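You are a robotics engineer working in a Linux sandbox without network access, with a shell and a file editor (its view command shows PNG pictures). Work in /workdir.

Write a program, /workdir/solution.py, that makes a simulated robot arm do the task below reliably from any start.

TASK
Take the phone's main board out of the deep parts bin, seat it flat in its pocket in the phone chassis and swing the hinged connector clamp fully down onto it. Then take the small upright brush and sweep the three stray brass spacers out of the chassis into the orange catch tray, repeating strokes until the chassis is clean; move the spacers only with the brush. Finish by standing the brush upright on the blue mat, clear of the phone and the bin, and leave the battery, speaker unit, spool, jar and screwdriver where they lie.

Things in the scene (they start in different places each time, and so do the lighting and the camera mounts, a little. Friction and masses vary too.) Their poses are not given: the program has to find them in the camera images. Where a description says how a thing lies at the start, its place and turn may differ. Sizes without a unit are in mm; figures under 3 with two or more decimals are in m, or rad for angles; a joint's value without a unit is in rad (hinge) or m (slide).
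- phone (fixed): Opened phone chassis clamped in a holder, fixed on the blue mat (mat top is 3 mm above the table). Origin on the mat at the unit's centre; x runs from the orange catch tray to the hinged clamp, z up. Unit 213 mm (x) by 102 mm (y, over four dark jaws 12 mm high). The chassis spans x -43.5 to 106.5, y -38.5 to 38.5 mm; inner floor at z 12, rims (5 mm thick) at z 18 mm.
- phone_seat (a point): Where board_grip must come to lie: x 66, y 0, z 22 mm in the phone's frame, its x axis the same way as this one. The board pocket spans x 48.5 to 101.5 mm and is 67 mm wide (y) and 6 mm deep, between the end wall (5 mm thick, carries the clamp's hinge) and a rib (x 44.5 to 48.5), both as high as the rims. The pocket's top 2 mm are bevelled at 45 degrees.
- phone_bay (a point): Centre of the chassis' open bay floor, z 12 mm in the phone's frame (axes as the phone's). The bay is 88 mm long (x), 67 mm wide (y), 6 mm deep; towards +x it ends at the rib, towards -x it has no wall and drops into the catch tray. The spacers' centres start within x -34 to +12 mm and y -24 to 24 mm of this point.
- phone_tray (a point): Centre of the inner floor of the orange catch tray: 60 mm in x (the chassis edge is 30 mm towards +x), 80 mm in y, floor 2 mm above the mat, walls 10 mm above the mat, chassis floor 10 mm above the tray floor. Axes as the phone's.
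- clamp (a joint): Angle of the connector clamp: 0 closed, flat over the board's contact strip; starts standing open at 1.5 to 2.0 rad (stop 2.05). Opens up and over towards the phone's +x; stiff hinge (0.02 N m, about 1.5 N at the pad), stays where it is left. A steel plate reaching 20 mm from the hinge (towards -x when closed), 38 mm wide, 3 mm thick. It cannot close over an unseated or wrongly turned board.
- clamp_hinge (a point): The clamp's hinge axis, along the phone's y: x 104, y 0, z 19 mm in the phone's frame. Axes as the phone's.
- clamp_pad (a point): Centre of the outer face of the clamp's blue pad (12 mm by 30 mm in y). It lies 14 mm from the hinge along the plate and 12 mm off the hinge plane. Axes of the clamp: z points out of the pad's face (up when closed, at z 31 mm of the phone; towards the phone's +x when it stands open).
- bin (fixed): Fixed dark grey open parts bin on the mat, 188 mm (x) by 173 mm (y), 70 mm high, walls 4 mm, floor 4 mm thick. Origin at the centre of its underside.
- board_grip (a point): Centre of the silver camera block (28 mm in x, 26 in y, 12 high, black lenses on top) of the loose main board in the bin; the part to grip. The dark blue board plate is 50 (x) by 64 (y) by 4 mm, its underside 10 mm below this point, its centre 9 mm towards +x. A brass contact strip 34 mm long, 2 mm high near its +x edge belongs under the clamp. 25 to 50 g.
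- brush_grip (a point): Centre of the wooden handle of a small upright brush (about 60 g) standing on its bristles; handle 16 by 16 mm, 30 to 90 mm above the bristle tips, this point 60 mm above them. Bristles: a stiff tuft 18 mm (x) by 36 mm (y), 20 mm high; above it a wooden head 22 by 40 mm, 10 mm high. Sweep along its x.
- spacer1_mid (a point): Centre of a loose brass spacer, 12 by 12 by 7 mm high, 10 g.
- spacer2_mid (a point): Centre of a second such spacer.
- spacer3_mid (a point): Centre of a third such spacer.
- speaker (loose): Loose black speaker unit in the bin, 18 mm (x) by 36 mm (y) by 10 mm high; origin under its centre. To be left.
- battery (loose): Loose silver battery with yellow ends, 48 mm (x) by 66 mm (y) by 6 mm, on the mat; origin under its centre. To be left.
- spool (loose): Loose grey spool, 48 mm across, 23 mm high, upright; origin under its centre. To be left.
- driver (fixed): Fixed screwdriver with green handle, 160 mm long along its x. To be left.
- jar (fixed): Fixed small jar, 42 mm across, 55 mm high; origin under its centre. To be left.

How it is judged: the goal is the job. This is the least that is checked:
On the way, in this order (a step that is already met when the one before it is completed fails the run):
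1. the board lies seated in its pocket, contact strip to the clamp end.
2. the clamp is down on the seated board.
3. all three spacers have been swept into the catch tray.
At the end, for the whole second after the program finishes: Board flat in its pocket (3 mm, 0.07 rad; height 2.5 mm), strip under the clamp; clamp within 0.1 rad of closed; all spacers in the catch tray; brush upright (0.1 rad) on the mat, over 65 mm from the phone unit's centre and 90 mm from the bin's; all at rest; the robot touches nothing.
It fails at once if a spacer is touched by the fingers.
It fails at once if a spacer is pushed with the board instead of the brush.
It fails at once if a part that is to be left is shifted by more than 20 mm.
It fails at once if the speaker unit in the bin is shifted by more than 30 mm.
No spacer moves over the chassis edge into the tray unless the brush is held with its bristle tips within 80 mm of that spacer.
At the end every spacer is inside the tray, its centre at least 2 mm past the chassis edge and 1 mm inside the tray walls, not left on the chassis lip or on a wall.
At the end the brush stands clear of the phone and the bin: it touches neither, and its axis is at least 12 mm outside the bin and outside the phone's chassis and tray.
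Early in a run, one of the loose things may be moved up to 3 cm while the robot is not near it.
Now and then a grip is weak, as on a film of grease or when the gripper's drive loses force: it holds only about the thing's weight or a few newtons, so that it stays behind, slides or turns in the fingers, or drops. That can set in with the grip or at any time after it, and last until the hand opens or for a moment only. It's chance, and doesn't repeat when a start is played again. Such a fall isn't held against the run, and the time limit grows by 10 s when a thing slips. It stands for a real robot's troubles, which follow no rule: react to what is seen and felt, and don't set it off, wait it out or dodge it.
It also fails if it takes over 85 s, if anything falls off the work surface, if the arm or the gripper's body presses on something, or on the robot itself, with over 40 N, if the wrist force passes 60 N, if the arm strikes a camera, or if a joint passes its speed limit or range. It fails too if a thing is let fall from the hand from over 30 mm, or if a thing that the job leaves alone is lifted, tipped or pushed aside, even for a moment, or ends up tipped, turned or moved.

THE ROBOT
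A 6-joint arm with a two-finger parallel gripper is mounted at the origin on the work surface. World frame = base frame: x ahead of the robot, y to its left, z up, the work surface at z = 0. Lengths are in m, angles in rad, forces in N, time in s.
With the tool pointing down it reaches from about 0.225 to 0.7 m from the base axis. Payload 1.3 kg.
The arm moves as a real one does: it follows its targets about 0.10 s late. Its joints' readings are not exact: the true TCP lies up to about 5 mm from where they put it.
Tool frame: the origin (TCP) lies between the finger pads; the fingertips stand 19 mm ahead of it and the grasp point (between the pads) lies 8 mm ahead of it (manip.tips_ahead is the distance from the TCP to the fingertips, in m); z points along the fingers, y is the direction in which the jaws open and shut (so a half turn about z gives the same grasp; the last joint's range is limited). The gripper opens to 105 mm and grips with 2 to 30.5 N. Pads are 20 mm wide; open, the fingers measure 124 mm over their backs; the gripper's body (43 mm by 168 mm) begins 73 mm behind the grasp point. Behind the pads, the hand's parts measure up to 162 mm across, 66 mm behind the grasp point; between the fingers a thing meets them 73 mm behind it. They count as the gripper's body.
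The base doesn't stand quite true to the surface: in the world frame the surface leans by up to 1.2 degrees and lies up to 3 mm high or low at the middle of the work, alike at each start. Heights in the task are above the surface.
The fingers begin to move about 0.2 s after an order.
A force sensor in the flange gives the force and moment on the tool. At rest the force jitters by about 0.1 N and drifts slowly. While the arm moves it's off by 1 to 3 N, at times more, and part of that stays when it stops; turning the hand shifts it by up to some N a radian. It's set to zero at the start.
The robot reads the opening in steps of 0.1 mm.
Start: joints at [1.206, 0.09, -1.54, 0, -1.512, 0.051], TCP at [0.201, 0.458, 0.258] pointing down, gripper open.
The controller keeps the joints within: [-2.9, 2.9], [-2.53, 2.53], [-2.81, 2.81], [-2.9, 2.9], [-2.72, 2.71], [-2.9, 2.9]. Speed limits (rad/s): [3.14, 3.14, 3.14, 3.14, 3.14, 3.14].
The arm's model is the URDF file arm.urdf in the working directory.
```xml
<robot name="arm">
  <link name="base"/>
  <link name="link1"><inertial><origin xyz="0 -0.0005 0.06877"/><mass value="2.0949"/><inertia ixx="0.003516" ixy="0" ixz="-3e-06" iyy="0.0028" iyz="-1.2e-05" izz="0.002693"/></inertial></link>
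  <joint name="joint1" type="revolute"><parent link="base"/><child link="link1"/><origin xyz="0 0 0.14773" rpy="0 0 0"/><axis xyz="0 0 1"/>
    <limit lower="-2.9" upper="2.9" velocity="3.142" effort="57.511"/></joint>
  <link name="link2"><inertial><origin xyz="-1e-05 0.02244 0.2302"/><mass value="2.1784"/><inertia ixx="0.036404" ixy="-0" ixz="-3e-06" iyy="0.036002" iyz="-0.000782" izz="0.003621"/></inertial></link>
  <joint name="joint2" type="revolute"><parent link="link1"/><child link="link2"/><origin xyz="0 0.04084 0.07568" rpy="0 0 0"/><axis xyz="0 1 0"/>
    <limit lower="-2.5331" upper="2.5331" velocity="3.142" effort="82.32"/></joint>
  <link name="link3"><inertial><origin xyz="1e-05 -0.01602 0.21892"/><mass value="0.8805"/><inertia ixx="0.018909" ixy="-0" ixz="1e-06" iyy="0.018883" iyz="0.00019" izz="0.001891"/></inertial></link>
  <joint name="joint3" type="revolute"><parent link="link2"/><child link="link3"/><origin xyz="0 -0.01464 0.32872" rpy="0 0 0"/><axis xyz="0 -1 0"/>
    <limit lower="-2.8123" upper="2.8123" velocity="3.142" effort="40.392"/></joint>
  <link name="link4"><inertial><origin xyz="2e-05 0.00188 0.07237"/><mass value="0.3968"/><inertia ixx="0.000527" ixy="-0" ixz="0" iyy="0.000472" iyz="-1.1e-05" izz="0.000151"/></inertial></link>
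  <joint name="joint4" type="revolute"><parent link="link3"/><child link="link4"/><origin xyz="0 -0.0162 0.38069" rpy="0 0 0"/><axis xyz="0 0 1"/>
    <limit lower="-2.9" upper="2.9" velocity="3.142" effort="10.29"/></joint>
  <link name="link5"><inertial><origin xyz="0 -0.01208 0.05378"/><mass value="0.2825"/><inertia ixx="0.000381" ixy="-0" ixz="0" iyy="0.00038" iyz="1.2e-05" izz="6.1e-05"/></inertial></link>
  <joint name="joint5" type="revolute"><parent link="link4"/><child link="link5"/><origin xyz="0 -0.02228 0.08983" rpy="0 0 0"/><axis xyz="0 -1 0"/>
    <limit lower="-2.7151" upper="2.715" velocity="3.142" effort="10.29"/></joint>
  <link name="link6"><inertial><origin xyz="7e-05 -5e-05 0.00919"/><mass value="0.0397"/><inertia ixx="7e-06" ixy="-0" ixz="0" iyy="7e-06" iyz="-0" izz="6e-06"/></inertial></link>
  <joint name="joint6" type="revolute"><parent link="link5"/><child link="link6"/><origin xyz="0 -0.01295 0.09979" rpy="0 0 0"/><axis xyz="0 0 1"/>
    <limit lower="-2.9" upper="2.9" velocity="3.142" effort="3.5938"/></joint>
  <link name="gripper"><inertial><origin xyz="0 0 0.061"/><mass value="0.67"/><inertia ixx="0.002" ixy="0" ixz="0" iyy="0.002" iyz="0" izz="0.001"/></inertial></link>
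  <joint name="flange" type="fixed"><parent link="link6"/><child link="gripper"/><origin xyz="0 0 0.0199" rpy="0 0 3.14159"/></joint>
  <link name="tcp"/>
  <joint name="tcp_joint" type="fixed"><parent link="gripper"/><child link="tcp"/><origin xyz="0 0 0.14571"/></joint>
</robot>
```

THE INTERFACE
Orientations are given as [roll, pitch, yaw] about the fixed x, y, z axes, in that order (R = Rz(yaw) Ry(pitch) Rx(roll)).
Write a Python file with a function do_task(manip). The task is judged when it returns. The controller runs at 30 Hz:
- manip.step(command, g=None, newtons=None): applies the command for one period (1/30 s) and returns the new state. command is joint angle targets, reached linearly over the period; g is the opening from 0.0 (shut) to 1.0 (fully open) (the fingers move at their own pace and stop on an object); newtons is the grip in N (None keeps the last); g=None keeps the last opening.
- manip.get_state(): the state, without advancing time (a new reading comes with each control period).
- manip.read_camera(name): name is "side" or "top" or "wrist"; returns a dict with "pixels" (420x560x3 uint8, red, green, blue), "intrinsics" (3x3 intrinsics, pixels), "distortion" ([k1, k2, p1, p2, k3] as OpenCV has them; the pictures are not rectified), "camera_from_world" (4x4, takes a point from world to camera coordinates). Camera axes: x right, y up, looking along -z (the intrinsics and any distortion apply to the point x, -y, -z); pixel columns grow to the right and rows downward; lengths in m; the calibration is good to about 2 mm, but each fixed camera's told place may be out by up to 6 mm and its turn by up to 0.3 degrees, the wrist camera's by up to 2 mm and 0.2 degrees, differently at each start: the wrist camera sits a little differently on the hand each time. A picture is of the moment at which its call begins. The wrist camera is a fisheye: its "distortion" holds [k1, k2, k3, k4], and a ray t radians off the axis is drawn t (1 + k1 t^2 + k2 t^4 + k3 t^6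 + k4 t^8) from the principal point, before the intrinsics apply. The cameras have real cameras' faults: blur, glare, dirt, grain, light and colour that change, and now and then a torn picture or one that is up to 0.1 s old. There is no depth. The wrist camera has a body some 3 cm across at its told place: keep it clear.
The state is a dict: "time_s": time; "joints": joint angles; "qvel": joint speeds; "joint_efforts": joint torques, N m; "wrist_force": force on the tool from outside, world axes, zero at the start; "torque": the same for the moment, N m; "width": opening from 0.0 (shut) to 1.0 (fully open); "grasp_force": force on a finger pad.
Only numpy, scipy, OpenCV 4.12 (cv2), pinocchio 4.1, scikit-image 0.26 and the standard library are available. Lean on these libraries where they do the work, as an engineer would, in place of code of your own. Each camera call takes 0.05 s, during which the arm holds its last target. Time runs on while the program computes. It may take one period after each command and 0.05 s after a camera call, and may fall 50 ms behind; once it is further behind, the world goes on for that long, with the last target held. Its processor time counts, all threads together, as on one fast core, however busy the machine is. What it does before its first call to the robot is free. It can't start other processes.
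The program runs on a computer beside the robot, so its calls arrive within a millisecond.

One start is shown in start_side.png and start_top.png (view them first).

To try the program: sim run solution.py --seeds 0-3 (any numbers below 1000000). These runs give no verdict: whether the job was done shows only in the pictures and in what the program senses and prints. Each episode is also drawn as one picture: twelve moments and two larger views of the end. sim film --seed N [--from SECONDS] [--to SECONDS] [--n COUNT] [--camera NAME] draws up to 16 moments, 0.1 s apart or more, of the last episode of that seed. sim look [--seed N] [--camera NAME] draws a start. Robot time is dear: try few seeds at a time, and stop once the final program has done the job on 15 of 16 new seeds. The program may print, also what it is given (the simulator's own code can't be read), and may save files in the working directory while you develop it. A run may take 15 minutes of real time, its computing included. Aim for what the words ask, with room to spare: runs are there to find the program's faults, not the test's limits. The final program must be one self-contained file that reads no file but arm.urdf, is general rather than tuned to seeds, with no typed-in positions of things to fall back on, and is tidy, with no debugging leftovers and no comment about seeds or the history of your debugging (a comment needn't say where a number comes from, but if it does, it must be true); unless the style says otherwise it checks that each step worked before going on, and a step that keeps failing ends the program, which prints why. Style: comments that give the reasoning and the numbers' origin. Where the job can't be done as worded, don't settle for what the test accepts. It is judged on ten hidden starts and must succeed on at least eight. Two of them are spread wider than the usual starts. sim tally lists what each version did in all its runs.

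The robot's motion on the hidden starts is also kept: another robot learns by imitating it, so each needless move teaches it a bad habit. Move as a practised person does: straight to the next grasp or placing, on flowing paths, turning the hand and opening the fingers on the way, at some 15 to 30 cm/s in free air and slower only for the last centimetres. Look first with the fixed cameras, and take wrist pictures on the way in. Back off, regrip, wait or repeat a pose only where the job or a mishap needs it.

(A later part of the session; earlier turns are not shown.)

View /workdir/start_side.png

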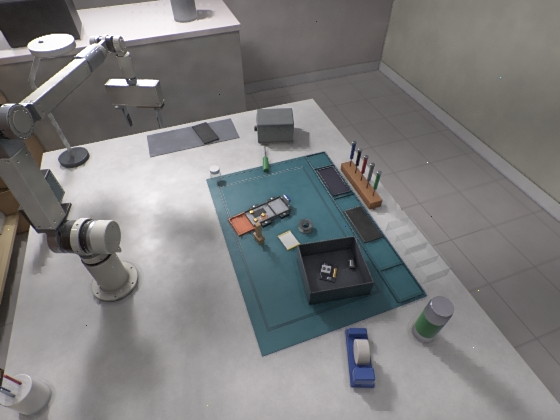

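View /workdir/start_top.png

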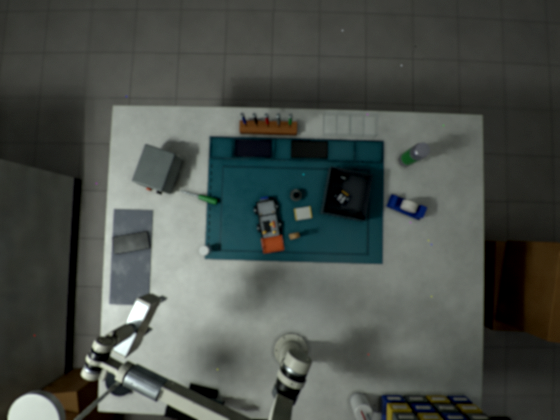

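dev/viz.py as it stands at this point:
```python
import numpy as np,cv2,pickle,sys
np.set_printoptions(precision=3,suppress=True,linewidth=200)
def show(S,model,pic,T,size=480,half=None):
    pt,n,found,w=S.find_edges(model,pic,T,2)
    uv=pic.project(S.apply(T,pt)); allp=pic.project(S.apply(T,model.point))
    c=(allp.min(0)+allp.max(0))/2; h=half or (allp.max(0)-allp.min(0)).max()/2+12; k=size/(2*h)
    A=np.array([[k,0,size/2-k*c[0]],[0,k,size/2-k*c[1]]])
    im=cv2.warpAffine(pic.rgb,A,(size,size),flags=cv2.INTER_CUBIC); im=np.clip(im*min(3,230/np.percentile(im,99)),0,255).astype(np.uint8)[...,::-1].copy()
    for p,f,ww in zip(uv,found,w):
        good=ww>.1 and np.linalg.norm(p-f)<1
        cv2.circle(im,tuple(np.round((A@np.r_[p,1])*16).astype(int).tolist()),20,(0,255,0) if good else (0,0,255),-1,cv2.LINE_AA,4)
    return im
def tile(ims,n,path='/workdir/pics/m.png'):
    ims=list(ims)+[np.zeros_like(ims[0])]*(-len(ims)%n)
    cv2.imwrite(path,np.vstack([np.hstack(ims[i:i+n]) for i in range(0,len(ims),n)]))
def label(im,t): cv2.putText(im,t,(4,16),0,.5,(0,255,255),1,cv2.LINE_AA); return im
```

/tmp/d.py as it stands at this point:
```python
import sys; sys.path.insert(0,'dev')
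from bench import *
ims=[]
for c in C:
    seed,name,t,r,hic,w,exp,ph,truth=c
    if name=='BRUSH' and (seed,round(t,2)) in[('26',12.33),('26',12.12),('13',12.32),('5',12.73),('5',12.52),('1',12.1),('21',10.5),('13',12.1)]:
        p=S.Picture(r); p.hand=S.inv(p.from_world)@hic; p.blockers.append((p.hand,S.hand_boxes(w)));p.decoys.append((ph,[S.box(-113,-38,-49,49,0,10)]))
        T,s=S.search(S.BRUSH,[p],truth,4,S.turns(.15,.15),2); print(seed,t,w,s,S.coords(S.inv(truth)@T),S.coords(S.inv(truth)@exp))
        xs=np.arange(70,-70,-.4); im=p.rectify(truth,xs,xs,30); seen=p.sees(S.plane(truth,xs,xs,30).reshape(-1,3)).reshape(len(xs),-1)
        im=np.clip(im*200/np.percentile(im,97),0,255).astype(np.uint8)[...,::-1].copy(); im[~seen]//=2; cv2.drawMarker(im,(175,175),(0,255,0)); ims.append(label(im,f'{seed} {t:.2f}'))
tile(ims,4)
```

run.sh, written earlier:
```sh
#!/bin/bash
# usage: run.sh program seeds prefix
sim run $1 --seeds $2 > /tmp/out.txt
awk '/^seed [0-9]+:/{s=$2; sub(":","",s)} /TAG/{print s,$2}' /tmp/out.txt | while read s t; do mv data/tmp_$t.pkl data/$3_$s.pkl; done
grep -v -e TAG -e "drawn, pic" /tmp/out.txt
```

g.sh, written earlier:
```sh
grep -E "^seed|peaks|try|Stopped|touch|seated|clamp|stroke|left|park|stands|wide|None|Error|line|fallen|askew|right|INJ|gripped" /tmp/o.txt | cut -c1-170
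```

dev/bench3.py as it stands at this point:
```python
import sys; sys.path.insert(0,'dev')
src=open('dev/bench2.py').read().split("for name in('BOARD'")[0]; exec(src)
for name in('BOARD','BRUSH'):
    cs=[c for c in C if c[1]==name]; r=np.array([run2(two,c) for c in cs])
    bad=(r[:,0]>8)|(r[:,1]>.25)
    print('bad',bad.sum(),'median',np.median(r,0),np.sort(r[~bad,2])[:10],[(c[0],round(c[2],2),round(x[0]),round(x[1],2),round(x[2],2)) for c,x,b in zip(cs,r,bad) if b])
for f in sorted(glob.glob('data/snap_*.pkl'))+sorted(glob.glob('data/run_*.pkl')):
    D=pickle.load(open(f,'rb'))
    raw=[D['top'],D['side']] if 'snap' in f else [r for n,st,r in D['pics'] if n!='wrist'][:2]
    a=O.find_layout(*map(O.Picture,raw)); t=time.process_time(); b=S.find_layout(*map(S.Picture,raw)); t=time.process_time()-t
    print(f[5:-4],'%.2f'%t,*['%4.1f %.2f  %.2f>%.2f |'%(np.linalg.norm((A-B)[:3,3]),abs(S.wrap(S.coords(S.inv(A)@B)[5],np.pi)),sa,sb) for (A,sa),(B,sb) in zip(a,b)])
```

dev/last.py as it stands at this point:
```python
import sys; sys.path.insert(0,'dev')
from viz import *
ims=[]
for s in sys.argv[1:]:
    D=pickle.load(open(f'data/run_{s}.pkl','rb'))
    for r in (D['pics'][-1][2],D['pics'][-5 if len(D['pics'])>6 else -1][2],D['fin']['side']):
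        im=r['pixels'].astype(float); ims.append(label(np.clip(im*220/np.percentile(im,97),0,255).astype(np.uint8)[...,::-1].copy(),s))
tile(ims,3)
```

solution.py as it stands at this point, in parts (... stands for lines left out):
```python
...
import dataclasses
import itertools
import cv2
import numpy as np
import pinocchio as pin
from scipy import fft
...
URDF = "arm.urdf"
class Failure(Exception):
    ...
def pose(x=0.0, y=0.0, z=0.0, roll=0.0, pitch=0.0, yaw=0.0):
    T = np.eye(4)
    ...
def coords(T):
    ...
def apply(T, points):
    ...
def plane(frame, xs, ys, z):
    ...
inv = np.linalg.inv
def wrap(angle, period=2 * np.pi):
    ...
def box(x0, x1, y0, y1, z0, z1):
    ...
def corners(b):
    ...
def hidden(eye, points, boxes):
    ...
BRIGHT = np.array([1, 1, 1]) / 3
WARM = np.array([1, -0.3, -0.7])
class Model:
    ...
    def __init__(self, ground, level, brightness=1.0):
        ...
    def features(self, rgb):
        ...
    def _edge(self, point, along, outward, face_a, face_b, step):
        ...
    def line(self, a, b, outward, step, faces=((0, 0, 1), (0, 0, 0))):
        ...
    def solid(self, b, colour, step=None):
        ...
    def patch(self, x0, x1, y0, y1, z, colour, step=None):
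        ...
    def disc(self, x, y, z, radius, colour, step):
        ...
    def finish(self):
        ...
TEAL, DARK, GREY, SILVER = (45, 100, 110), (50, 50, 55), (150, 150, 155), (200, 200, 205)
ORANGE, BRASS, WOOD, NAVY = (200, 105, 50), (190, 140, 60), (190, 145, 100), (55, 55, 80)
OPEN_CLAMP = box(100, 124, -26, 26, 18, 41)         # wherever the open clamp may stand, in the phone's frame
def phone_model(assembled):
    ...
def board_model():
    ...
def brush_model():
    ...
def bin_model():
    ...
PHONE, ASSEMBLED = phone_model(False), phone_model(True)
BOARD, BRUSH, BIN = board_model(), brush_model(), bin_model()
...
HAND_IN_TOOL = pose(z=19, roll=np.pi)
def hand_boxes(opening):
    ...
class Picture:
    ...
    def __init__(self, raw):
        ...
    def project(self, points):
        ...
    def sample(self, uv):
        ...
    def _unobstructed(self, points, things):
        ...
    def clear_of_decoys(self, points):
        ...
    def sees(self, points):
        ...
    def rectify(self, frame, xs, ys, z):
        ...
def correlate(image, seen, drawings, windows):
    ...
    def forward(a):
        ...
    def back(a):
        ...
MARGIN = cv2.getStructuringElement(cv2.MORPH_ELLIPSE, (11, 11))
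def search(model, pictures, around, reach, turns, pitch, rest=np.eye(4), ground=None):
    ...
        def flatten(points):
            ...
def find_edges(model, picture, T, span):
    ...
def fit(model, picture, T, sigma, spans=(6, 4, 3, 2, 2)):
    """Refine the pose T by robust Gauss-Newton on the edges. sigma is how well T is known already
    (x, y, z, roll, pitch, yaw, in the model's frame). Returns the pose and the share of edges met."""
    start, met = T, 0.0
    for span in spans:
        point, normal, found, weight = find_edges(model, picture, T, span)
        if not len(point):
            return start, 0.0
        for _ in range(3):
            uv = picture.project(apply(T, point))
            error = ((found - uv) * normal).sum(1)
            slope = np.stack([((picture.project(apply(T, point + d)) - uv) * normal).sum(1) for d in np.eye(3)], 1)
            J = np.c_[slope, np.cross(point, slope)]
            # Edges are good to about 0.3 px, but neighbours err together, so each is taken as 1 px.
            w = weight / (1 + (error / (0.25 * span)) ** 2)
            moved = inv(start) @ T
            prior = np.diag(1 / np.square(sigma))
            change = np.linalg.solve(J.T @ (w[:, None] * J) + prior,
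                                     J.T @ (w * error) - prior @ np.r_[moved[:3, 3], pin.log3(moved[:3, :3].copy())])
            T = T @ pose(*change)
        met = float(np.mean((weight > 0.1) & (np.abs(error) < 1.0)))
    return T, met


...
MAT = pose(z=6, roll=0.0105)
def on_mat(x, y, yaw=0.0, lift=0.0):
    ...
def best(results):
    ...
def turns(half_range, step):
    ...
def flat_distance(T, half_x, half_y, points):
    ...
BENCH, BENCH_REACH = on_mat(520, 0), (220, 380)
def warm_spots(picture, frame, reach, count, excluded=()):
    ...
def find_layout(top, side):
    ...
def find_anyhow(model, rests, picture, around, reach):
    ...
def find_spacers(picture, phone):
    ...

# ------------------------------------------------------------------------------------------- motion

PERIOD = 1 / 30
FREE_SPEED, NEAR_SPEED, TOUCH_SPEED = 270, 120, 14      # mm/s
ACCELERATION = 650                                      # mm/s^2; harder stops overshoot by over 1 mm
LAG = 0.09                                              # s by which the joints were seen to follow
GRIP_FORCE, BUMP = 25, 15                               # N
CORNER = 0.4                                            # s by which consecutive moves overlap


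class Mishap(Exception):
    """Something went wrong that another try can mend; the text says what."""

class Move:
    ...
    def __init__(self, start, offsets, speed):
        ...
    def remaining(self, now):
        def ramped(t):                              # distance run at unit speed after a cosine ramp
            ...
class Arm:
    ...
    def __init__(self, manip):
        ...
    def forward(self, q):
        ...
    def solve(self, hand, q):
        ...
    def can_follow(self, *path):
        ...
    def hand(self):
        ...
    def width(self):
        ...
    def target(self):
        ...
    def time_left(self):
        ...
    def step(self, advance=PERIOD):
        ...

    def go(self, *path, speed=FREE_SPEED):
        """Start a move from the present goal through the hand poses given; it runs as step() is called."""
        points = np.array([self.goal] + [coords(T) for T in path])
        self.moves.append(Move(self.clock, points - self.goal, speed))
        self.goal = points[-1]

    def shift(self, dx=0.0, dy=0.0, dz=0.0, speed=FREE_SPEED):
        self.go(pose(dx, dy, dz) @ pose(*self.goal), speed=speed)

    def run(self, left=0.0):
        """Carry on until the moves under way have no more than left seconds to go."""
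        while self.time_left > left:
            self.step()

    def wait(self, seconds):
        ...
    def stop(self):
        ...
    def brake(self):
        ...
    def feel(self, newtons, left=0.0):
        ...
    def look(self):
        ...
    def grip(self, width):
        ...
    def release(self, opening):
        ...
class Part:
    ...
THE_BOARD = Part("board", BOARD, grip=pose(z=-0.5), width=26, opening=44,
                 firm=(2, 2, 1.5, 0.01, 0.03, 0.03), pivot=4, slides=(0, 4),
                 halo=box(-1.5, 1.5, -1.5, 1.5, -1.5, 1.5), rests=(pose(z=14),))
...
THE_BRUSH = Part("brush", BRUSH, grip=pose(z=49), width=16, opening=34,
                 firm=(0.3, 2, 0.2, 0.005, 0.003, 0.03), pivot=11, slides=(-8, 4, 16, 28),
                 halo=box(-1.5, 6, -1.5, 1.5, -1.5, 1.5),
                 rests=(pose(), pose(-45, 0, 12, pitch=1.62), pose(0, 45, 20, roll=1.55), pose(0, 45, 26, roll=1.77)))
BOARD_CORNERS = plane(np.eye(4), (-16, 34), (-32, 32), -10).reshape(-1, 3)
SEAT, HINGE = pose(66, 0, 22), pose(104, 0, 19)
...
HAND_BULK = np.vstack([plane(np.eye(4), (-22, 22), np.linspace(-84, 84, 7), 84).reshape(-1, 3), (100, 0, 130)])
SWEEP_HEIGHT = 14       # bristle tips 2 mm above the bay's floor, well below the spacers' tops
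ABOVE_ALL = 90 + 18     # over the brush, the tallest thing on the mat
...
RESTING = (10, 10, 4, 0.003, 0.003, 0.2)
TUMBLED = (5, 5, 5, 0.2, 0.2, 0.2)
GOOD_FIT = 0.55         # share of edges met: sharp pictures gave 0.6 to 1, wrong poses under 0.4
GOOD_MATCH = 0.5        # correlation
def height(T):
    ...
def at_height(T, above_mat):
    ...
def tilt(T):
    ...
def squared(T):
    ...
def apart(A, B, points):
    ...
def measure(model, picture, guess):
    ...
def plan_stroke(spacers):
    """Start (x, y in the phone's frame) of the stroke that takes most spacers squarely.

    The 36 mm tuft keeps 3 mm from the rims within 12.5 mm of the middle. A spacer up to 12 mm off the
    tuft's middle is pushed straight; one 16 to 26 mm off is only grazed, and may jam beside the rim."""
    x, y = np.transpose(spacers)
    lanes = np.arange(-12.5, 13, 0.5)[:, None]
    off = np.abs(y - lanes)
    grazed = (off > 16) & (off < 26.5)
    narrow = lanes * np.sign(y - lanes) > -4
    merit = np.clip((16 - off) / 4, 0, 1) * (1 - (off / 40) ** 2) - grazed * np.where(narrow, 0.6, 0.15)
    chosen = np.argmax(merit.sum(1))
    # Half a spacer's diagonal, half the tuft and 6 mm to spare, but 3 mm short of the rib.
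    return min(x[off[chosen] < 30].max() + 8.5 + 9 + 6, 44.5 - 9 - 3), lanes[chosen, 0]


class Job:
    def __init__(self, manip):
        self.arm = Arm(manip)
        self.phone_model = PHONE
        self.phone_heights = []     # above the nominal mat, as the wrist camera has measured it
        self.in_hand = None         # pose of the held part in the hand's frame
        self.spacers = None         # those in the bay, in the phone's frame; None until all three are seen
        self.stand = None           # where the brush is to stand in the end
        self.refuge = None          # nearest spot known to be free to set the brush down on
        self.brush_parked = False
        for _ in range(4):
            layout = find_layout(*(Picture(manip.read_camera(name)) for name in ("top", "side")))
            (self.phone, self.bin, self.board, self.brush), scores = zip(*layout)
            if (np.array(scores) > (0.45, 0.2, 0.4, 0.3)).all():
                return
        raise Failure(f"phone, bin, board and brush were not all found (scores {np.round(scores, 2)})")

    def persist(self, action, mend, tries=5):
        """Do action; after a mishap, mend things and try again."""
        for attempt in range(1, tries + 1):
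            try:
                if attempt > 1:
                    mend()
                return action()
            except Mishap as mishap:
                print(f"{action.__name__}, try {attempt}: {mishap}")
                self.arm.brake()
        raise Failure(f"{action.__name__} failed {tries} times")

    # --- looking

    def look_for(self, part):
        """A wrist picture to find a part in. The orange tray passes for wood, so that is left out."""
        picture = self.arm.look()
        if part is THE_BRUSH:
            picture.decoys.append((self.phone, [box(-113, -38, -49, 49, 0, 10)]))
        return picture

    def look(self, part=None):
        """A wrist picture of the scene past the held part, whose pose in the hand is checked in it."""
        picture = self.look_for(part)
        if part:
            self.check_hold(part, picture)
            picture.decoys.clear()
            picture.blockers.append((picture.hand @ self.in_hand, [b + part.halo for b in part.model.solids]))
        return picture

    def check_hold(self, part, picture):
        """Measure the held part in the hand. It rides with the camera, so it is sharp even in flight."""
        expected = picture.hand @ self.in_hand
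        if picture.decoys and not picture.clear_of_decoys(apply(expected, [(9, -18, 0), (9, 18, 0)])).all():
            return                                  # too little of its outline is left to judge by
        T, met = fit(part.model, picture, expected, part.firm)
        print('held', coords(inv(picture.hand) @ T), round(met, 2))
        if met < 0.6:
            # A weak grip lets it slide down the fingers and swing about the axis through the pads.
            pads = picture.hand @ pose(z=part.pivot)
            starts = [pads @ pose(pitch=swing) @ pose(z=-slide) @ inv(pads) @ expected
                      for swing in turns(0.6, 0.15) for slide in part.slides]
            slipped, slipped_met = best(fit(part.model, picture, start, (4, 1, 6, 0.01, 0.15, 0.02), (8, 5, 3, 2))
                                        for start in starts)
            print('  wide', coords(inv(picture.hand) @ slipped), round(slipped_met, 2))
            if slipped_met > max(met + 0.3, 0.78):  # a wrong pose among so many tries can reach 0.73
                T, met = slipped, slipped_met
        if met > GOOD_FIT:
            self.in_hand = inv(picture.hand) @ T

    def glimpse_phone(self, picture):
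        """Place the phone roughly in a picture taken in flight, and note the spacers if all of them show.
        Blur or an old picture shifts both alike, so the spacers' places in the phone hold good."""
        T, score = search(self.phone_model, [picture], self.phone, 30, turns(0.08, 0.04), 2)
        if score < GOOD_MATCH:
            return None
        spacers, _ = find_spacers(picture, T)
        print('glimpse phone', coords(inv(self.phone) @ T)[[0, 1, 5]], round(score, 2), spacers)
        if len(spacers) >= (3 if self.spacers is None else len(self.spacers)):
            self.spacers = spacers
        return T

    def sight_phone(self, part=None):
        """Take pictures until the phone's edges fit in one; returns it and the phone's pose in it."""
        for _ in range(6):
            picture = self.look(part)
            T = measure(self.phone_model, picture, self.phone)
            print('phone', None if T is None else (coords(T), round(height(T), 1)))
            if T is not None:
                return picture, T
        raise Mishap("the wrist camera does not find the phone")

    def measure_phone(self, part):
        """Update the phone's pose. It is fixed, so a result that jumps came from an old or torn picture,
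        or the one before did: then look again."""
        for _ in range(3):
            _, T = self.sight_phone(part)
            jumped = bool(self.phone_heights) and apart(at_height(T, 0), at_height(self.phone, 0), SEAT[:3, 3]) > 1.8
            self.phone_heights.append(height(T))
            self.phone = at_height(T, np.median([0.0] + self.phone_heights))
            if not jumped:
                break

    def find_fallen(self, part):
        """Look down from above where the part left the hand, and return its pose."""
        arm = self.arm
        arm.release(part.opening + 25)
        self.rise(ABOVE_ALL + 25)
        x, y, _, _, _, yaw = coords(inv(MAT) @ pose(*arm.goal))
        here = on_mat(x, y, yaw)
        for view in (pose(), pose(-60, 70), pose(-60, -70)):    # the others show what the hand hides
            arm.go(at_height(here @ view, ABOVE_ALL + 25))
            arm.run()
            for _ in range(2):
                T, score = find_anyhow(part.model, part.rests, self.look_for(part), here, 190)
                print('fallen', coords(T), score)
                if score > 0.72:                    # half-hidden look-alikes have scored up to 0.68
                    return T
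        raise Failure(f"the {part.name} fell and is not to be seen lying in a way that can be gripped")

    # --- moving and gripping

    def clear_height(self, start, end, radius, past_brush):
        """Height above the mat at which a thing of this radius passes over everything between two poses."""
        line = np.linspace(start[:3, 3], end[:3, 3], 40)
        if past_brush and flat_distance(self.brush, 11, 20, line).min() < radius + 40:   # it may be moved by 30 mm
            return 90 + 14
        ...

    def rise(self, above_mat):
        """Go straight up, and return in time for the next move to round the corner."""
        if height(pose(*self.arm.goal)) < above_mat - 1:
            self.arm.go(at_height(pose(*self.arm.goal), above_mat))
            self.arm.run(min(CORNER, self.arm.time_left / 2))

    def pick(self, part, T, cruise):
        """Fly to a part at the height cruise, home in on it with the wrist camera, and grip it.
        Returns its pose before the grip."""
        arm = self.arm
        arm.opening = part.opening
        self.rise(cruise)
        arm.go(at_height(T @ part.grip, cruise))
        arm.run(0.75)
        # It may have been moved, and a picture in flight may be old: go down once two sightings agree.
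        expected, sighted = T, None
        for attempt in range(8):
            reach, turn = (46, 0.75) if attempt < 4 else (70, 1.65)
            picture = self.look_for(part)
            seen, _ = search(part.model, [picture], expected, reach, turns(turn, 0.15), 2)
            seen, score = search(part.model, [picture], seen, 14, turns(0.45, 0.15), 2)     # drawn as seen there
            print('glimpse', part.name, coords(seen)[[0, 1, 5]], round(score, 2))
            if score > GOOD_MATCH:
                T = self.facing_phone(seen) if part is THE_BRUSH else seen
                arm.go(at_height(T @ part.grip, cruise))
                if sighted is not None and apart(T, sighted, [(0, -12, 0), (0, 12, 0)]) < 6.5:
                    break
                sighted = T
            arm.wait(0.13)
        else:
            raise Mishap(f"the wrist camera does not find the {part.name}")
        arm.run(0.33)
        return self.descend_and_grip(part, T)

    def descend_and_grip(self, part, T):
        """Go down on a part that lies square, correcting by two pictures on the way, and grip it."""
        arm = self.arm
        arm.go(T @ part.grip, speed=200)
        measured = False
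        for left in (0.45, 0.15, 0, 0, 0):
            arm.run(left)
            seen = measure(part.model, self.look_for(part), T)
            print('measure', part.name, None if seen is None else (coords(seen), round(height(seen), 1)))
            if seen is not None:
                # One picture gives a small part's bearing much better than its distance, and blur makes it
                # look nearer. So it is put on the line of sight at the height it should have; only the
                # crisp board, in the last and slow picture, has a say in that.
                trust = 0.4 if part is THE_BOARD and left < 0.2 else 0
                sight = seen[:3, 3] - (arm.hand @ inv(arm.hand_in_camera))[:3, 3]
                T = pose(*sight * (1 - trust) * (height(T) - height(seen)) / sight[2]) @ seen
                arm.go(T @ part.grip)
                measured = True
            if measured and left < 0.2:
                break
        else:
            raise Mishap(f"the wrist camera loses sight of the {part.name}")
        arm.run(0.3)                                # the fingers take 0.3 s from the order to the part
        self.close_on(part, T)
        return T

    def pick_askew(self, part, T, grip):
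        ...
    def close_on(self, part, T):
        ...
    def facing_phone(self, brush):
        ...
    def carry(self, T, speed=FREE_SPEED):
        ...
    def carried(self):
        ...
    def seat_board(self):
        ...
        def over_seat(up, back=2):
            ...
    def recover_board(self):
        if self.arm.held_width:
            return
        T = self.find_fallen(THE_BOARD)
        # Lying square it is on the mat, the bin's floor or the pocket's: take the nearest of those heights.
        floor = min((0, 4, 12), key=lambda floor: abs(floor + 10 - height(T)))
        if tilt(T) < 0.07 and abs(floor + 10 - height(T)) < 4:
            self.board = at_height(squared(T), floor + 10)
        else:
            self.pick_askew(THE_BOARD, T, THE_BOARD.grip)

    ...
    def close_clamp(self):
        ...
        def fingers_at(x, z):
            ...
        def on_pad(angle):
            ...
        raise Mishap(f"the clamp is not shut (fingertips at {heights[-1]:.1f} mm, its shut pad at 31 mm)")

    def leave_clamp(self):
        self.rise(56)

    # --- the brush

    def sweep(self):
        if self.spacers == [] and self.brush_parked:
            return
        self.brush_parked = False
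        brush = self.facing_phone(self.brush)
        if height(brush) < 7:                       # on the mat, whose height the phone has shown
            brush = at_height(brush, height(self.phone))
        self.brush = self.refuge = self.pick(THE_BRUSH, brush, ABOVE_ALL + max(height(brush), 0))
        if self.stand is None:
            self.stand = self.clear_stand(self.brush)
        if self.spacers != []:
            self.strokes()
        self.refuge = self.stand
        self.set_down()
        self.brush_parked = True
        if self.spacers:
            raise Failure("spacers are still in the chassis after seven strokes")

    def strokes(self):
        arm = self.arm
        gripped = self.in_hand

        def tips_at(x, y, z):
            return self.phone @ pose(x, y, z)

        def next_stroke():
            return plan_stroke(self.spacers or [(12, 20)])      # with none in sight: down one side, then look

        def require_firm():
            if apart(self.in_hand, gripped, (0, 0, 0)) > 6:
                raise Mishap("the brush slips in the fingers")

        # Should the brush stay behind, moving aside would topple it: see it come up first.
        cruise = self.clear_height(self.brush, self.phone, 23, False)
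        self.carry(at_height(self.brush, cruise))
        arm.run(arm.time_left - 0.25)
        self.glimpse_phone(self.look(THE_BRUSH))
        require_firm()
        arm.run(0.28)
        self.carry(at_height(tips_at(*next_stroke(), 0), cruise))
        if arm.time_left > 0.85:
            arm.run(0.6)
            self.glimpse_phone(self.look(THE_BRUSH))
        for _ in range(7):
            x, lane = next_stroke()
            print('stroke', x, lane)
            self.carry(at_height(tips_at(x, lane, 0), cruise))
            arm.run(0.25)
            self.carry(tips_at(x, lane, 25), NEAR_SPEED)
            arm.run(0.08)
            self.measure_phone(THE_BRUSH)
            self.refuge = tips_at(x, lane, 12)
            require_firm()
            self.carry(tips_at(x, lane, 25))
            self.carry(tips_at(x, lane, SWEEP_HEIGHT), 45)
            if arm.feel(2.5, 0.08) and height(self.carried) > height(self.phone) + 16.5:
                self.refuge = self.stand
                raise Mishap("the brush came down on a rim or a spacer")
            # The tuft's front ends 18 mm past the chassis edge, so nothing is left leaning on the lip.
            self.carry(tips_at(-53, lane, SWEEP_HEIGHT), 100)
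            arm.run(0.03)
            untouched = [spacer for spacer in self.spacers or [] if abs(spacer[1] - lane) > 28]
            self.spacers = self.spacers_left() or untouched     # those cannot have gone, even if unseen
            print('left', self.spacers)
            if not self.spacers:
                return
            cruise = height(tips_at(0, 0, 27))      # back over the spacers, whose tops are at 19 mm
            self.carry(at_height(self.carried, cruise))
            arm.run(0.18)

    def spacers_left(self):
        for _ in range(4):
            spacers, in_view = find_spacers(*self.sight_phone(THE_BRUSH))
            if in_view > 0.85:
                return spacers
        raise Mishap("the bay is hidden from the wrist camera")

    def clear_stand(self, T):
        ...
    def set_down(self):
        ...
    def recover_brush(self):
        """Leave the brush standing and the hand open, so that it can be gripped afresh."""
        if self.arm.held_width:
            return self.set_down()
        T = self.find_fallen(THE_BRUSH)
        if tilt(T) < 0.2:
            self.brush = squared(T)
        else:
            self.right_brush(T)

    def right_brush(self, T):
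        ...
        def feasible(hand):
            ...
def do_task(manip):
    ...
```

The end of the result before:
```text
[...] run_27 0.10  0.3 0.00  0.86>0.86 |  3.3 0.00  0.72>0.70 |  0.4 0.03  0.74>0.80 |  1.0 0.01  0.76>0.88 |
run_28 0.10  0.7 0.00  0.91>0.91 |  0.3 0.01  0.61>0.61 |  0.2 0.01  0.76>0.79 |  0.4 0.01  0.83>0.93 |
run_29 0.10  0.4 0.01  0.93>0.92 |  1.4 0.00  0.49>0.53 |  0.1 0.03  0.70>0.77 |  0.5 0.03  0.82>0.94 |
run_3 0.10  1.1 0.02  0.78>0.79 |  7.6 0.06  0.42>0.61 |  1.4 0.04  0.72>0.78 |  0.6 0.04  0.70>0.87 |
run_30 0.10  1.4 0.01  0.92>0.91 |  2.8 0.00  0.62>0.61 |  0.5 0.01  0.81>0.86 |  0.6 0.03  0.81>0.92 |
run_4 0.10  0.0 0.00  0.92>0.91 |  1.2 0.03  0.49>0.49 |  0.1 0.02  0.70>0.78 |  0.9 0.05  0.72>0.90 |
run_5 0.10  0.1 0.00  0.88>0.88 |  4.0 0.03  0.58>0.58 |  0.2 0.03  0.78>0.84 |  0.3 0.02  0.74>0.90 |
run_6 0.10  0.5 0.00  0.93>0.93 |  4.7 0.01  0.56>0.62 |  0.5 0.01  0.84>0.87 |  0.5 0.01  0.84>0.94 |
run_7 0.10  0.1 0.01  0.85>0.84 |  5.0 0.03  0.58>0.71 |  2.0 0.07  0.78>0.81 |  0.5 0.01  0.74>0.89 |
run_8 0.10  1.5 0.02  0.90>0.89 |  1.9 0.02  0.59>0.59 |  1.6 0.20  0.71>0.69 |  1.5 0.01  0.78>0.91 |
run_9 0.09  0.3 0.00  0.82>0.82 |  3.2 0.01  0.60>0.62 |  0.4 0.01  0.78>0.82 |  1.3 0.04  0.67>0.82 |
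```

```bash
cd /workdir && python3 - <<'E'
s=open('solution.py').read()
def rep(a,b):
    global s
    assert s.count(a)==1,(s.count(a),a)
    s=s.replace(a,b)
rep('''        met = float(np.mean((weight > 0.1) & (np.abs(error) < 1.0)))
''','''        met = float(np.sum((weight > 0.1) & (np.abs(error) < 1.0)) / max(len(point), 36))   # few edges prove little
''')
rep("GRIP_FORCE, BUMP = 25, 15 ","GRIP_FORCE, BUMP = 25, 20 ")
rep('''        self.brush_parked = False
        for _ in range(4):''','''        self.mended = False         # after a mishap, the wrist camera has just placed the part
        for _ in range(4):''')
rep('''                if attempt > 1:
                    mend()''','''                self.mended = attempt > 1
                if self.mended:
                    mend()''')
old=s[s.index("    def pick(self, part"):s.index("    def descend_and_grip(")]
new='''    def pick(self, part, T, cruise):
        """Fly to a part at the height cruise, home in on it with the wrist camera, and grip it.
        Returns its pose before the grip."""
        arm = self.arm
        arm.opening = part.opening
        self.rise(cruise)
        arm.go(at_height(T @ part.grip, cruise))
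        if not self.mended:
            arm.run(0.75)
            T = self.home_in(part, T, cruise)
        arm.run(0.33)
        return self.descend_and_grip(part, T)

    def home_in(self, part, expected, cruise):
        """The part may have been moved, and a picture in flight may be old: steer by the sightings
        until two of them agree."""
        sighted = None
        for attempt in range(8):
            reach, turn, enough = (46, 0.75, 0.65) if attempt < 4 else (70, 1.65, GOOD_MATCH)
            picture = self.look_for(part)
            T, _ = search(part.model, [picture], expected, reach, turns(turn, 0.15), 2)
            T, score = search(part.model, [picture], T, 14, turns(0.45, 0.15), 2)   # in that place's perspective
            print('glimpse', part.name, coords(T)[[0, 1, 5]], round(score, 2))
            if score > enough:
                T = self.facing_phone(T) if part is THE_BRUSH else T
                self.arm.go(at_height(T @ part.grip, cruise))
                if sighted is not None and apart(T, sighted, [(0, -12, 0), (0, 12, 0)]) < 6.5:
                    return T
                sighted = T
            self.arm.wait(0.13)
        raise Mishap(f"the wrist camera does not find the {part.name}")

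'''
s=s.replace(old,new)
rep('''    # --- moving and gripping
''','''    def floor_under(self, T):
        """Height above the nominal mat of the floor at a place: chassis, tray, bin or the mat itself."""
        floors = ((self.phone @ pose(29), 72.5, 33.5, 12), (self.phone @ pose(-73.5), 30, 40, 2),
                  (self.bin, 90, 82.5, 4))
        return height(self.phone) + sum(z for *rectangle, z in floors if flat_distance(*rectangle, T[:3, 3]) == 0)

    # --- moving and gripping
''')
rep('''        # Lying square it is on the mat, the bin's floor or the pocket's: take the nearest of those heights.
        floor = min((0, 4, 12), key=lambda floor: abs(floor + 10 - height(T)))
        if tilt(T) < 0.07 and abs(floor + 10 - height(T)) < 4:
            self.board = at_height(squared(T), floor + 10)
''','''        flat = self.floor_under(T) + 10
        if tilt(T) < 0.07 and abs(flat - height(T)) < 4:
            self.board = at_height(squared(T), flat)
''')
old=s[s.index("    def sweep(self):"):s.index("    def strokes(self):")]
new='''    def sweep(self):
        if self.spacers == [] and apart(self.brush, self.stand, (0, 0, 0)) < 8 and self.mended:
            return                                  # mending has already stood the brush in its place
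        brush = at_height(self.facing_phone(self.brush), self.floor_under(self.brush))
        self.brush = self.refuge = self.pick(THE_BRUSH, brush, ABOVE_ALL + max(height(brush), 0))
        if self.stand is None:
            self.stand = self.clear_stand(self.brush)
        if self.spacers != []:
            self.strokes()
        self.refuge = self.stand
        self.set_down()
        if self.spacers:
            raise Failure("spacers are still in the chassis after seven strokes")

'''
s=s.replace(old,new.replace(" and self.mended:",":"))
old=s[s.index("        for _ in range(7):\n"):s.index("    def spacers_left(")]
new='''        sag = 0.0                                   # how far the brush was felt to have slid down the fingers
        for _ in range(7):
            x, lane = next_stroke()
            print('stroke', x, lane)
            self.carry(at_height(tips_at(x, lane, 0), cruise))
            arm.run(0.25)
            self.carry(tips_at(x, lane, 25 + sag), NEAR_SPEED)
            arm.run(0.08)
            self.measure_phone(THE_BRUSH)
            self.refuge = tips_at(x, lane, 12)
            require_firm()
            self.carry(tips_at(x, lane, 25 + sag))
            sag = self.stroke(x, lane)
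            untouched = [spacer for spacer in self.spacers or [] if abs(spacer[1] - lane) > 28]
            self.spacers = self.spacers_left() or untouched     # those cannot have gone, even if unseen
            print('left', self.spacers, sag)
            if not self.spacers:
                return
            cruise = height(tips_at(0, 0, 27 + sag))            # back over the spacers, whose tops are at 19 mm
            self.carry(at_height(self.carried, cruise))
            arm.run(0.18)

    def stroke(self, x, lane):
        """Lower the brush at x and sweep the lane. A short slide down the fingers hardly shows to the
        camera, but the bristles then land early: the stroke is made that much higher, and that is returned."""
        arm = self.arm
        # The tuft's front ends 18 mm past the chassis edge, so nothing is left leaning on the lip.
        end = self.phone @ pose(-53, lane, SWEEP_HEIGHT)
        self.carry(self.phone @ pose(x, lane, SWEEP_HEIGHT), 45)
        if not arm.feel(2.5, 0.08):
            self.carry(end, 100)
            if not arm.feel(3, 0.03):
                return 0.0
        sag = max(height(self.carried) - height(self.phone) - 12, 0)
        self.carry(at_height(self.carried, height(end) + sag))
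        self.carry(pose(z=sag) @ end, 100)
        arm.run(0.03)
        return sag

'''
s=s.replace(old,new)
rep("            self.brush = squared(T)\n","            self.brush = at_height(squared(T), self.floor_under(T))\n")
i=s.index("    def shift(self"); s=s[:i]+s[s.index("    def run(self"):]
open('solution.py','w').write(s)
E
grep -n "shift(\|brush_parked" solution.py
cat > /tmp/d.py <<'E'
import sys,glob; sys.path.insert(0,'dev'); sys.path.insert(0,'.')
from viz import *; import solution as S
# runner-up scores for brush in layout; edge counts of good fits
m=[]
for f in sorted(glob.glob('data/snap_*.pkl'))+[f'data/run_{i}.pkl' for i in range(24,31)]:
    D=pickle.load(open(f,'rb'))
    both=[S.Picture(r) for r in([D['top'],D['side']] if 'snap' in f else [r for n,st,r in D['pics'] if n!='wrist'][:2])]
    ph,bn,_,br=S.find_layout(*both)
    R=[S.search(S.BRUSH,both,sp,15,S.turns(np.pi/2,np.pi/8),3) for sp in S.warm_spots(both[0],S.BENCH,S.BENCH_REACH,5,[(ph[0],122,58),(bn[0],97,90)])]
    m.append((round(br[1],2),round(max(s for T,s in R if np.linalg.norm((T-br[0])[:3,3])>25),2)))
print(m)
for s in range(21,31):
    D=pickle.load(open(f'data/run_{s}.pkl','rb')); o=[]
    for i,n,T0,(T,met),hand,bl in D['fits']:
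        if met>.55 and n in('BRUSH','BOARD'):
            p=S.Picture(D['pics'][i][2]); p.blockers=bl[:1]
            if n=='BRUSH':
                ph=[f[3][0] for f in D['fits'] if f[1]=='PHONE'][-1]; p.decoys.append((ph,[S.box(-113,-38,-49,49,0,10)]))
            o.append(n[1]+str(len(S.find_edges(getattr(S,n),p,T,2)[0])))
    print(s,*o[:40])
E
python3 /tmp/d.py
```

```text
[(0.94, 0.61), (0.79, 0.54), (0.91, 0.67), (0.89, 0.53), (0.9, 0.63), (0.93, 0.43), (0.65, 0.51), (0.94, 0.63), (0.83, 0.63), (0.92, 0.59), (0.7, 0.55), (0.81, 0.52), (0.91, 0.66), (0.92, 0.55), (0.87, 0.54), (0.95, 0.45), (0.92, 0.63), (0.87, 0.63), (0.9, 0.64), (0.9, 0.55), (0.94, 0.56), (0.89, 0.63), (0.91, 0.35), (0.82, 0.62), (0.79, 0.53), (0.92, 0.64), (0.84, 0.57), (0.88, 0.61), (0.93, 0.64), (0.94, 0.61), (0.92, 0.64)]
21 O150 O139 O110 O111 O111 O111 O137 R73 R76 R46 R32 R44 R48 R52 R48 R44 R44 R46 R46 R50 R46 R88
22 O150 O139 O111 O110 O110 O111 O137 R97 R88 R50 R50 R44 R44 R50 R90
23 O150 O139 O111 O111 O111 O111 O139 R100 R92 R50 R50 R43 R44 R44 R72 R77 R74 R74 R74 R81 R94 R93 R59 R44 R42 R42 R42 R42 R50 R29 R44 R22 R28 R29 R82 R78 R64 R44 R44 R48
24 O150 O139 O150 O150 O150 O150 O150 O139 O124 O124 O124 O124 O132 R92 R92 R67 R54 R53 R45 R54 R92
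25 O150 O139 O113 O113 O113 O112 O137 R89 R86 R91 R67 R67 R54 R45 R67 R90
26 O150 O139 O112 O112 O112 O112 O132 R111 R104 R111 R104 R111 R104 R90 R91 R49 R49 R44 R44 R49 R90
27 O150 O139 O108 O108 O109 O109 O137 R95 R92 R49 R48 R42 R42 R49 R90
28 O150 O141 O111 O111 O111 O111 O132 R92 R92 R49 R49 R44 R44 R49 R90
29 O150 O139 O112 O112 O112 O112 O137 R96 R90 R49 R50 R44 R44 R49 R90
30 O150 O139 O110 O110 O110 O110 O132 R102 R89 R49 R49 R44 R44 R49 R90
```

```bash
cd /workdir && cat > /tmp/d.py <<'E'
import sys,glob; sys.path.insert(0,'dev'); sys.path.insert(0,'.')
from viz import *; import solution as S
cases=[]
for f in sorted(glob.glob('data/snap_*.pkl'))+[f'data/run_{i}.pkl' for i in range(24,31)]:
    D=pickle.load(open(f,'rb'))
    both=[S.Picture(r) for r in([D['top'],D['side']] if 'snap' in f else [r for n,st,r in D['pics'] if n!='wrist'][:2])]
    cases.append((f,both,S.find_layout(*both)))
for bw in(.35,.5,.7,1):
    S.BRUSH.channels=np.stack([bw*S.BRIGHT,1.3*S.WARM],1).astype(np.float32); m=[]
    for f,both,(ph,bn,_,br) in cases:
        R=[S.search(S.BRUSH,both,sp,15,S.turns(np.pi/2,np.pi/8),3) for sp in S.warm_spots(both[0],S.BENCH,S.BENCH_REACH,5,[(ph[0],122,58),(bn[0],97,90)])]
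        a=max(s for T,s in R if np.linalg.norm((T-br[0])[:3,3])<=25); T,b=S.best([(T,s) for T,s in R if np.linalg.norm((T-br[0])[:3,3])>25])
        m.append((round(a-b,2),round(a,2),f[5:-4],tuple(T[:2,3].round().astype(int).tolist())))
    print(bw,sorted(m)[:6])
E
python3 /tmp/d.py
```

```text
0.35 [(0.14, 0.65, 'snap_14', (582, -41)), (0.15, 0.7, 'snap_18', (437, -2)), (0.2, 0.82, 'snap_9', (442, -35)), (0.21, 0.83, 'snap_16', (447, 2)), (0.24, 0.87, 'snap_3', (698, 67)), (0.24, 0.91, 'snap_10', (511, -62))]
0.5 [(0.1, 0.62, 'snap_18', (437, -2)), (0.17, 0.64, 'snap_14', (583, -40)), (0.17, 0.77, 'snap_16', (447, 2)), (0.2, 0.79, 'snap_9', (442, -35)), (0.23, 0.83, 'snap_3', (698, 68)), (0.24, 0.73, 'snap_19', (644, 0))]
0.7 [(0.06, 0.55, 'snap_18', (437, -2)), (0.13, 0.69, 'snap_16', (447, 2)), (0.18, 0.65, 'snap_19', (644, 1)), (0.18, 0.73, 'snap_9', (441, -34)), (0.19, 0.62, 'snap_14', (583, -39)), (0.21, 0.69, 'run_24', (664, -11))]
1 [(0.01, 0.47, 'snap_18', (436, -1)), (0.07, 0.6, 'snap_16', (447, 3)), (0.12, 0.55, 'snap_19', (644, 2)), (0.14, 0.65, 'snap_9', (442, -33)), (0.17, 0.63, 'run_24', (664, -10)), (0.18, 0.59, 'snap_14', (583, -39))]
```

```bash
cd /workdir && dev/run.sh dev/rec.py 26-26 run > /tmp/o.txt; sh dev/g.sh; grep glimpse /tmp/o.txt; dev/run.sh dev/rec.py 31-35 run > /tmp/o.txt; sh dev/g.sh; grep -E "glimpse b" /tmp/o.txt; cat dev/inj.py
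```

```text
seed 26: ran (28.45 s, 0.53 s of it while the program computed)
  peaks (forces smoothed over 0.04 s; joint_speed as a share of its limit): {'wrist_N': 30.4, 'joint_speed': 0.65}
    2.94 gripped [ 1.339 -0.658  2.55  -0.001 -0.004 -0.001] 12.1 25.63635065676756 24.931484162807465
    7.24 touch [-0.016 -0.282  0.519 -0.001 -0.002  0.   ]
    7.84 seated [ 0.66  -0.313  0.728  0.01   0.015  0.001] [0.547 0.228 1.298] 0.911504424778761
    10.26 clamp [85.749  0.001 30.017 -0.001 -0.003  0.001] 31.3
    13.89 measure brush None
    14.07 sweep, try 1: the hand ran into something
    15.07 fallen [461.398 -55.418   5.037   0.008   0.007  -0.755] 0.9369369369369369
    18.10 gripped [  0.355   0.346 -47.912   0.001  -0.001   0.001] 49.4 15.810965162764136 24.939689934253693
    19.38 stroke 29.5 12.5
    21.38 left [array([-13., -15.])] 0.0
    21.57 stroke 10.5 -12.5
    23.62 left [] 0
    25.95 park [ 0.518  0.513 -0.486  0.001 -0.001 -0.   ]
    26.95 stands [ 1.008  0.726 -0.63  -0.     0.005  0.002] 0.8444444444444444
    1.41 glimpse board [465.536 186.2     0.664] 0.87
    1.62 glimpse board [465.362 185.683   0.665] 0.86
    4.96 glimpse phone [ 2.921 -5.104  0.001] 0.9 [array([-17.,  18.]), array([ 4., 10.]), array([-15., -14.])]
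    11.49 glimpse brush [461.585 -51.923  -0.486] 0.62
    11.71 glimpse brush [464.597 -49.326   0.054] 0.64
    11.93 glimpse brush [462.9   -50.008  -0.283] 0.62
    12.14 glimpse brush [462.975 -51.365  -0.673] 0.74
    12.36 glimpse brush [459.845 -39.201   0.932] 0.62
    12.57 glimpse brush [457.48  -40.162   1.114] 0.61
    18.40 glimpse phone [3.867 0.562 0.   ] 0.91 [array([-16.,  17.]), array([-15., -13.]), array([6., 9.])]
    19.38 glimpse phone [ 1.328  0.672 -0.016] 0.91 [array([6., 9.]), array([-15.,  16.]), array([-13., -15.])]
seed 31: ran (20.72 s, 0.07 s of it while the program computed)
  peaks (forces smoothed over 0.04 s; joint_speed as a share of its limit): {'wrist_N': 10.82, 'joint_speed': 0.31}
    4.19 gripped [ 0.961 -0.764  2.563 -0.002 -0.003 -0.   ] 12.1 25.749286122215874 24.99144583940506
    7.96 touch [-0.143  0.249  0.362  0.    -0.001  0.   ]
    8.56 seated [ 0.232  0.171  0.14  -0.008 -0.    -0.001] [0.278 0.118 0.386] 0.9380530973451328
    10.97 clamp [85.523 -0.007 29.727  0.001 -0.004 -0.   ] 29.7
    13.04 gripped [  1.026  -1.021 -47.845   0.001  -0.002  -0.001] 47.8 15.810965162764136 25.00018447637558
    13.96 stroke 32.5 11.5
    15.99 left [] 0.0
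    18.23 park [ 0.64  -0.005 -1.008 -0.    -0.001  0.   ]
    19.23 stands [ 1.417 -0.222 -0.157 -0.004  0.004  0.006] 0.8777777777777778
seed 32: ran (23.67 s, 0.09 s of it while the program computed)
  peaks (forces smoothed over 0.04 s; joint_speed as a share of its limit): {'wrist_N': 9.79, 'joint_speed': 0.38}
    4.34 gripped [ 0.846 -0.924  2.888 -0.003 -0.003 -0.001] 12.1 25.749286122215874 24.927816689014435
    8.38 touch [-0.262  0.278 -0.254  0.    -0.001  0.   ]
    9.01 seated [-0.514  0.645  0.111 -0.002 -0.003 -0.003] [0.585 0.679 0.263] 0.9824561403508771
    11.43 clamp [85.418  0.162 29.664  0.001 -0.004 -0.   ] 29.5
    14.12 gripped [ -0.373   0.7   -48.415   0.001  -0.001   0.   ] 48.4 15.810965162764136 24.99198228120804
    15.28 stroke 32.5 -12.5
    17.31 left [array([-29.,  13.])] 0.0
    17.49 stroke -5.5 12.5
    19.11 left [] 0.0
    21.18 park [ 0.423  0.037 -0.507  0.001 -0.    -0.001]
    22.18 stands [ 1.155  0.34  -0.111 -0.002 -0.003 -0.024] 0.9347826086956522
seed 33: ran (22.54 s, 0.07 s of it while the program computed)
  peaks (forces smoothed over 0.04 s; joint_speed as a share of its limit): {'wrist_N': 8.94, 'joint_speed': 0.37}
    4.19 gripped [ 1.19   0.158  2.45   0.001 -0.004 -0.   ] 12.2 25.749286122215874 24.99940663576126
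    8.04 touch [-0.253  0.166  0.988 -0.    -0.001  0.   ]
    8.64 seated [ 0.04   0.351  0.848  0.003 -0.016 -0.001] [0.222 0.389 1.463] 0.9823008849557522
    10.99 clamp [86.345  0.193 30.986  0.002 -0.004 -0.001] 29.8
    13.03 gripped [  0.632  -0.642 -48.473   0.     -0.     -0.002] 47.3 15.810965162764136 24.96462106704712
    13.94 stroke 28.5 -10.0
    15.94 left [array([-32.,  18.])] 0.0
    16.12 stroke -8.5 12.5
    17.74 left [] 0.0
    20.04 park [ 0.639  0.228 -0.647  0.001 -0.001 -0.   ]
    21.04 stands [ 1.318  0.352 -0.815 -0.003 -0.001 -0.003] 0.9444444444444444
seed 34: ran (22.5 s, 0.08 s of it while the program computed)
  peaks (forces smoothed over 0.04 s; joint_speed as a share of its limit): {'wrist_N': 9.27, 'joint_speed': 0.33}
    3.13 gripped [ 1.084 -0.304  2.463 -0.    -0.004 -0.001] 12.2 25.63635065676756 24.974068701267242
    7.17 touch [-0.29   0.077  1.089 -0.    -0.     0.   ]
    7.77 seated [-0.285 -0.048  0.569 -0.001  0.    -0.004] [0.424 0.208 0.609] 0.9907407407407407
    10.15 clamp [85.874  0.009 30.242 -0.001 -0.004  0.001] 30.9
    12.58 gripped [  0.756  -1.325 -47.259  -0.001  -0.003  -0.001] 48.0 15.810965162764136 24.9700865149498
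    13.83 stroke 30.5 -12.5
    15.97 left [array([-30.,  16.])] 0.2905124537475565
    16.15 stroke -6.5 12.5
    17.77 left [] 0.0
    20.00 park [ 1.094 -0.182 -0.225 -0.001 -0.002  0.001]
    21.00 stands [ 1.461 -0.591 -0.147 -0.004  0.014 -0.002] 0.9318181818181818
seed 35: ran (22.84 s, 0.06 s of it while the program computed)
  peaks (forces smoothed over 0.04 s; joint_speed as a share of its limit): {'wrist_N': 6.73, 'joint_speed': 0.32}
    4.41 gripped [ 0.01  -0.677  2.271 -0.002 -0.001 -0.   ] 11.9 25.63635065676756 24.996641278266907
    8.31 touch [-0.216  0.078 -0.314 -0.    -0.001  0.   ]
    8.91 seated [0.425 0.098 0.752 0.001 0.012 0.003] [0.407 0.215 0.977] 0.8849557522123894
    11.26 clamp [86.836  0.059 31.386  0.    -0.005  0.   ] 29.9
    13.56 gripped [  1.104  -0.547 -47.31   -0.001  -0.003  -0.   ] 46.0 15.810965162764136 24.968802630901337
    14.57 stroke 30.5 12.5
    16.57 left [array([-29., -19.])] 0.0
    16.76 stroke -5.5 -12.5
    18.38 left [] 0.0
    20.34 park [ 0.499 -0.534  0.023 -0.001 -0.001 -0.001]
    21.34 stands [ 0.718 -0.64  -0.401 -0.001  0.008  0.007] 0.9444444444444444
    2.66 glimpse board [ 520.801 -170.553    0.219] 0.84
    2.88 glimpse board [ 519.972 -170.472    0.205] 0.76
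    11.68 glimpse brush [686.864  93.373  -0.131] 0.96
    11.89 glimpse brush [687.736  94.149  -0.172] 0.93
    2.81 glimpse board [ 510.599 -231.483    0.257] 0.87
    3.02 glimpse board [ 510.161 -232.113    0.249] 0.85
    12.66 glimpse brush [451.198  66.854  -1.094] 0.78
    12.88 glimpse brush [450.928  67.301  -0.949] 0.87
    2.62 glimpse board [ 451.704 -138.734   -0.469] 0.91
    2.84 glimpse board [ 452.538 -138.221   -0.472] 0.9
    11.66 glimpse brush [709.072  67.155  -0.577] 0.97
    11.88 glimpse brush [709.312  67.069  -0.572] 0.93
    1.57 glimpse board [465.336 162.501   0.449] 0.83
    1.78 glimpse board [464.685 163.485   0.439] 0.84
    11.18 glimpse brush [573.367  13.085   0.471] 0.86
    11.40 glimpse brush [573.835  13.066   0.526] 0.88
    2.88 glimpse board [ 605.969 -218.247    0.729] 0.73
    3.09 glimpse board [ 605.339 -218.568    0.736] 0.77
    12.16 glimpse brush [573.405 -68.459   0.233] 0.93
    12.38 glimpse brush [572.93  -68.696   0.317] 0.92
# Development only: provokes a drop by opening the fingers briefly, to exercise the recoveries.
import json
exec(open('/workdir/dev/rec.py').read().replace('def do_task','def _unused'))
CFG=json.load(open('/workdir/dev/inj.json'))
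def do_task(manip):
    z=dict(t0=None,done=False)
    def hook(w,g,n):
        st=w.last; wd=st['width']*105
        if z['t0'] is None and st['grasp_force']>15 and abs(wd-CFG['width'])<2: z['t0']=st['time_s']; z['w']=wd
        if z['t0'] is not None and not z['done']:
            t=st['time_s']-z['t0']-CFG['delay']
            if t>CFG['dur'] or (t>0 and g>0): z['done']=True
            elif t>0:
                if 'said' not in z: z['said']=print('%.2f INJECT'%st['time_s'])
                return ((z['w']+CFG['gap'])/105,n) if CFG['gap'] else (g,2)
        return g,n
    run(manip,hook)
```

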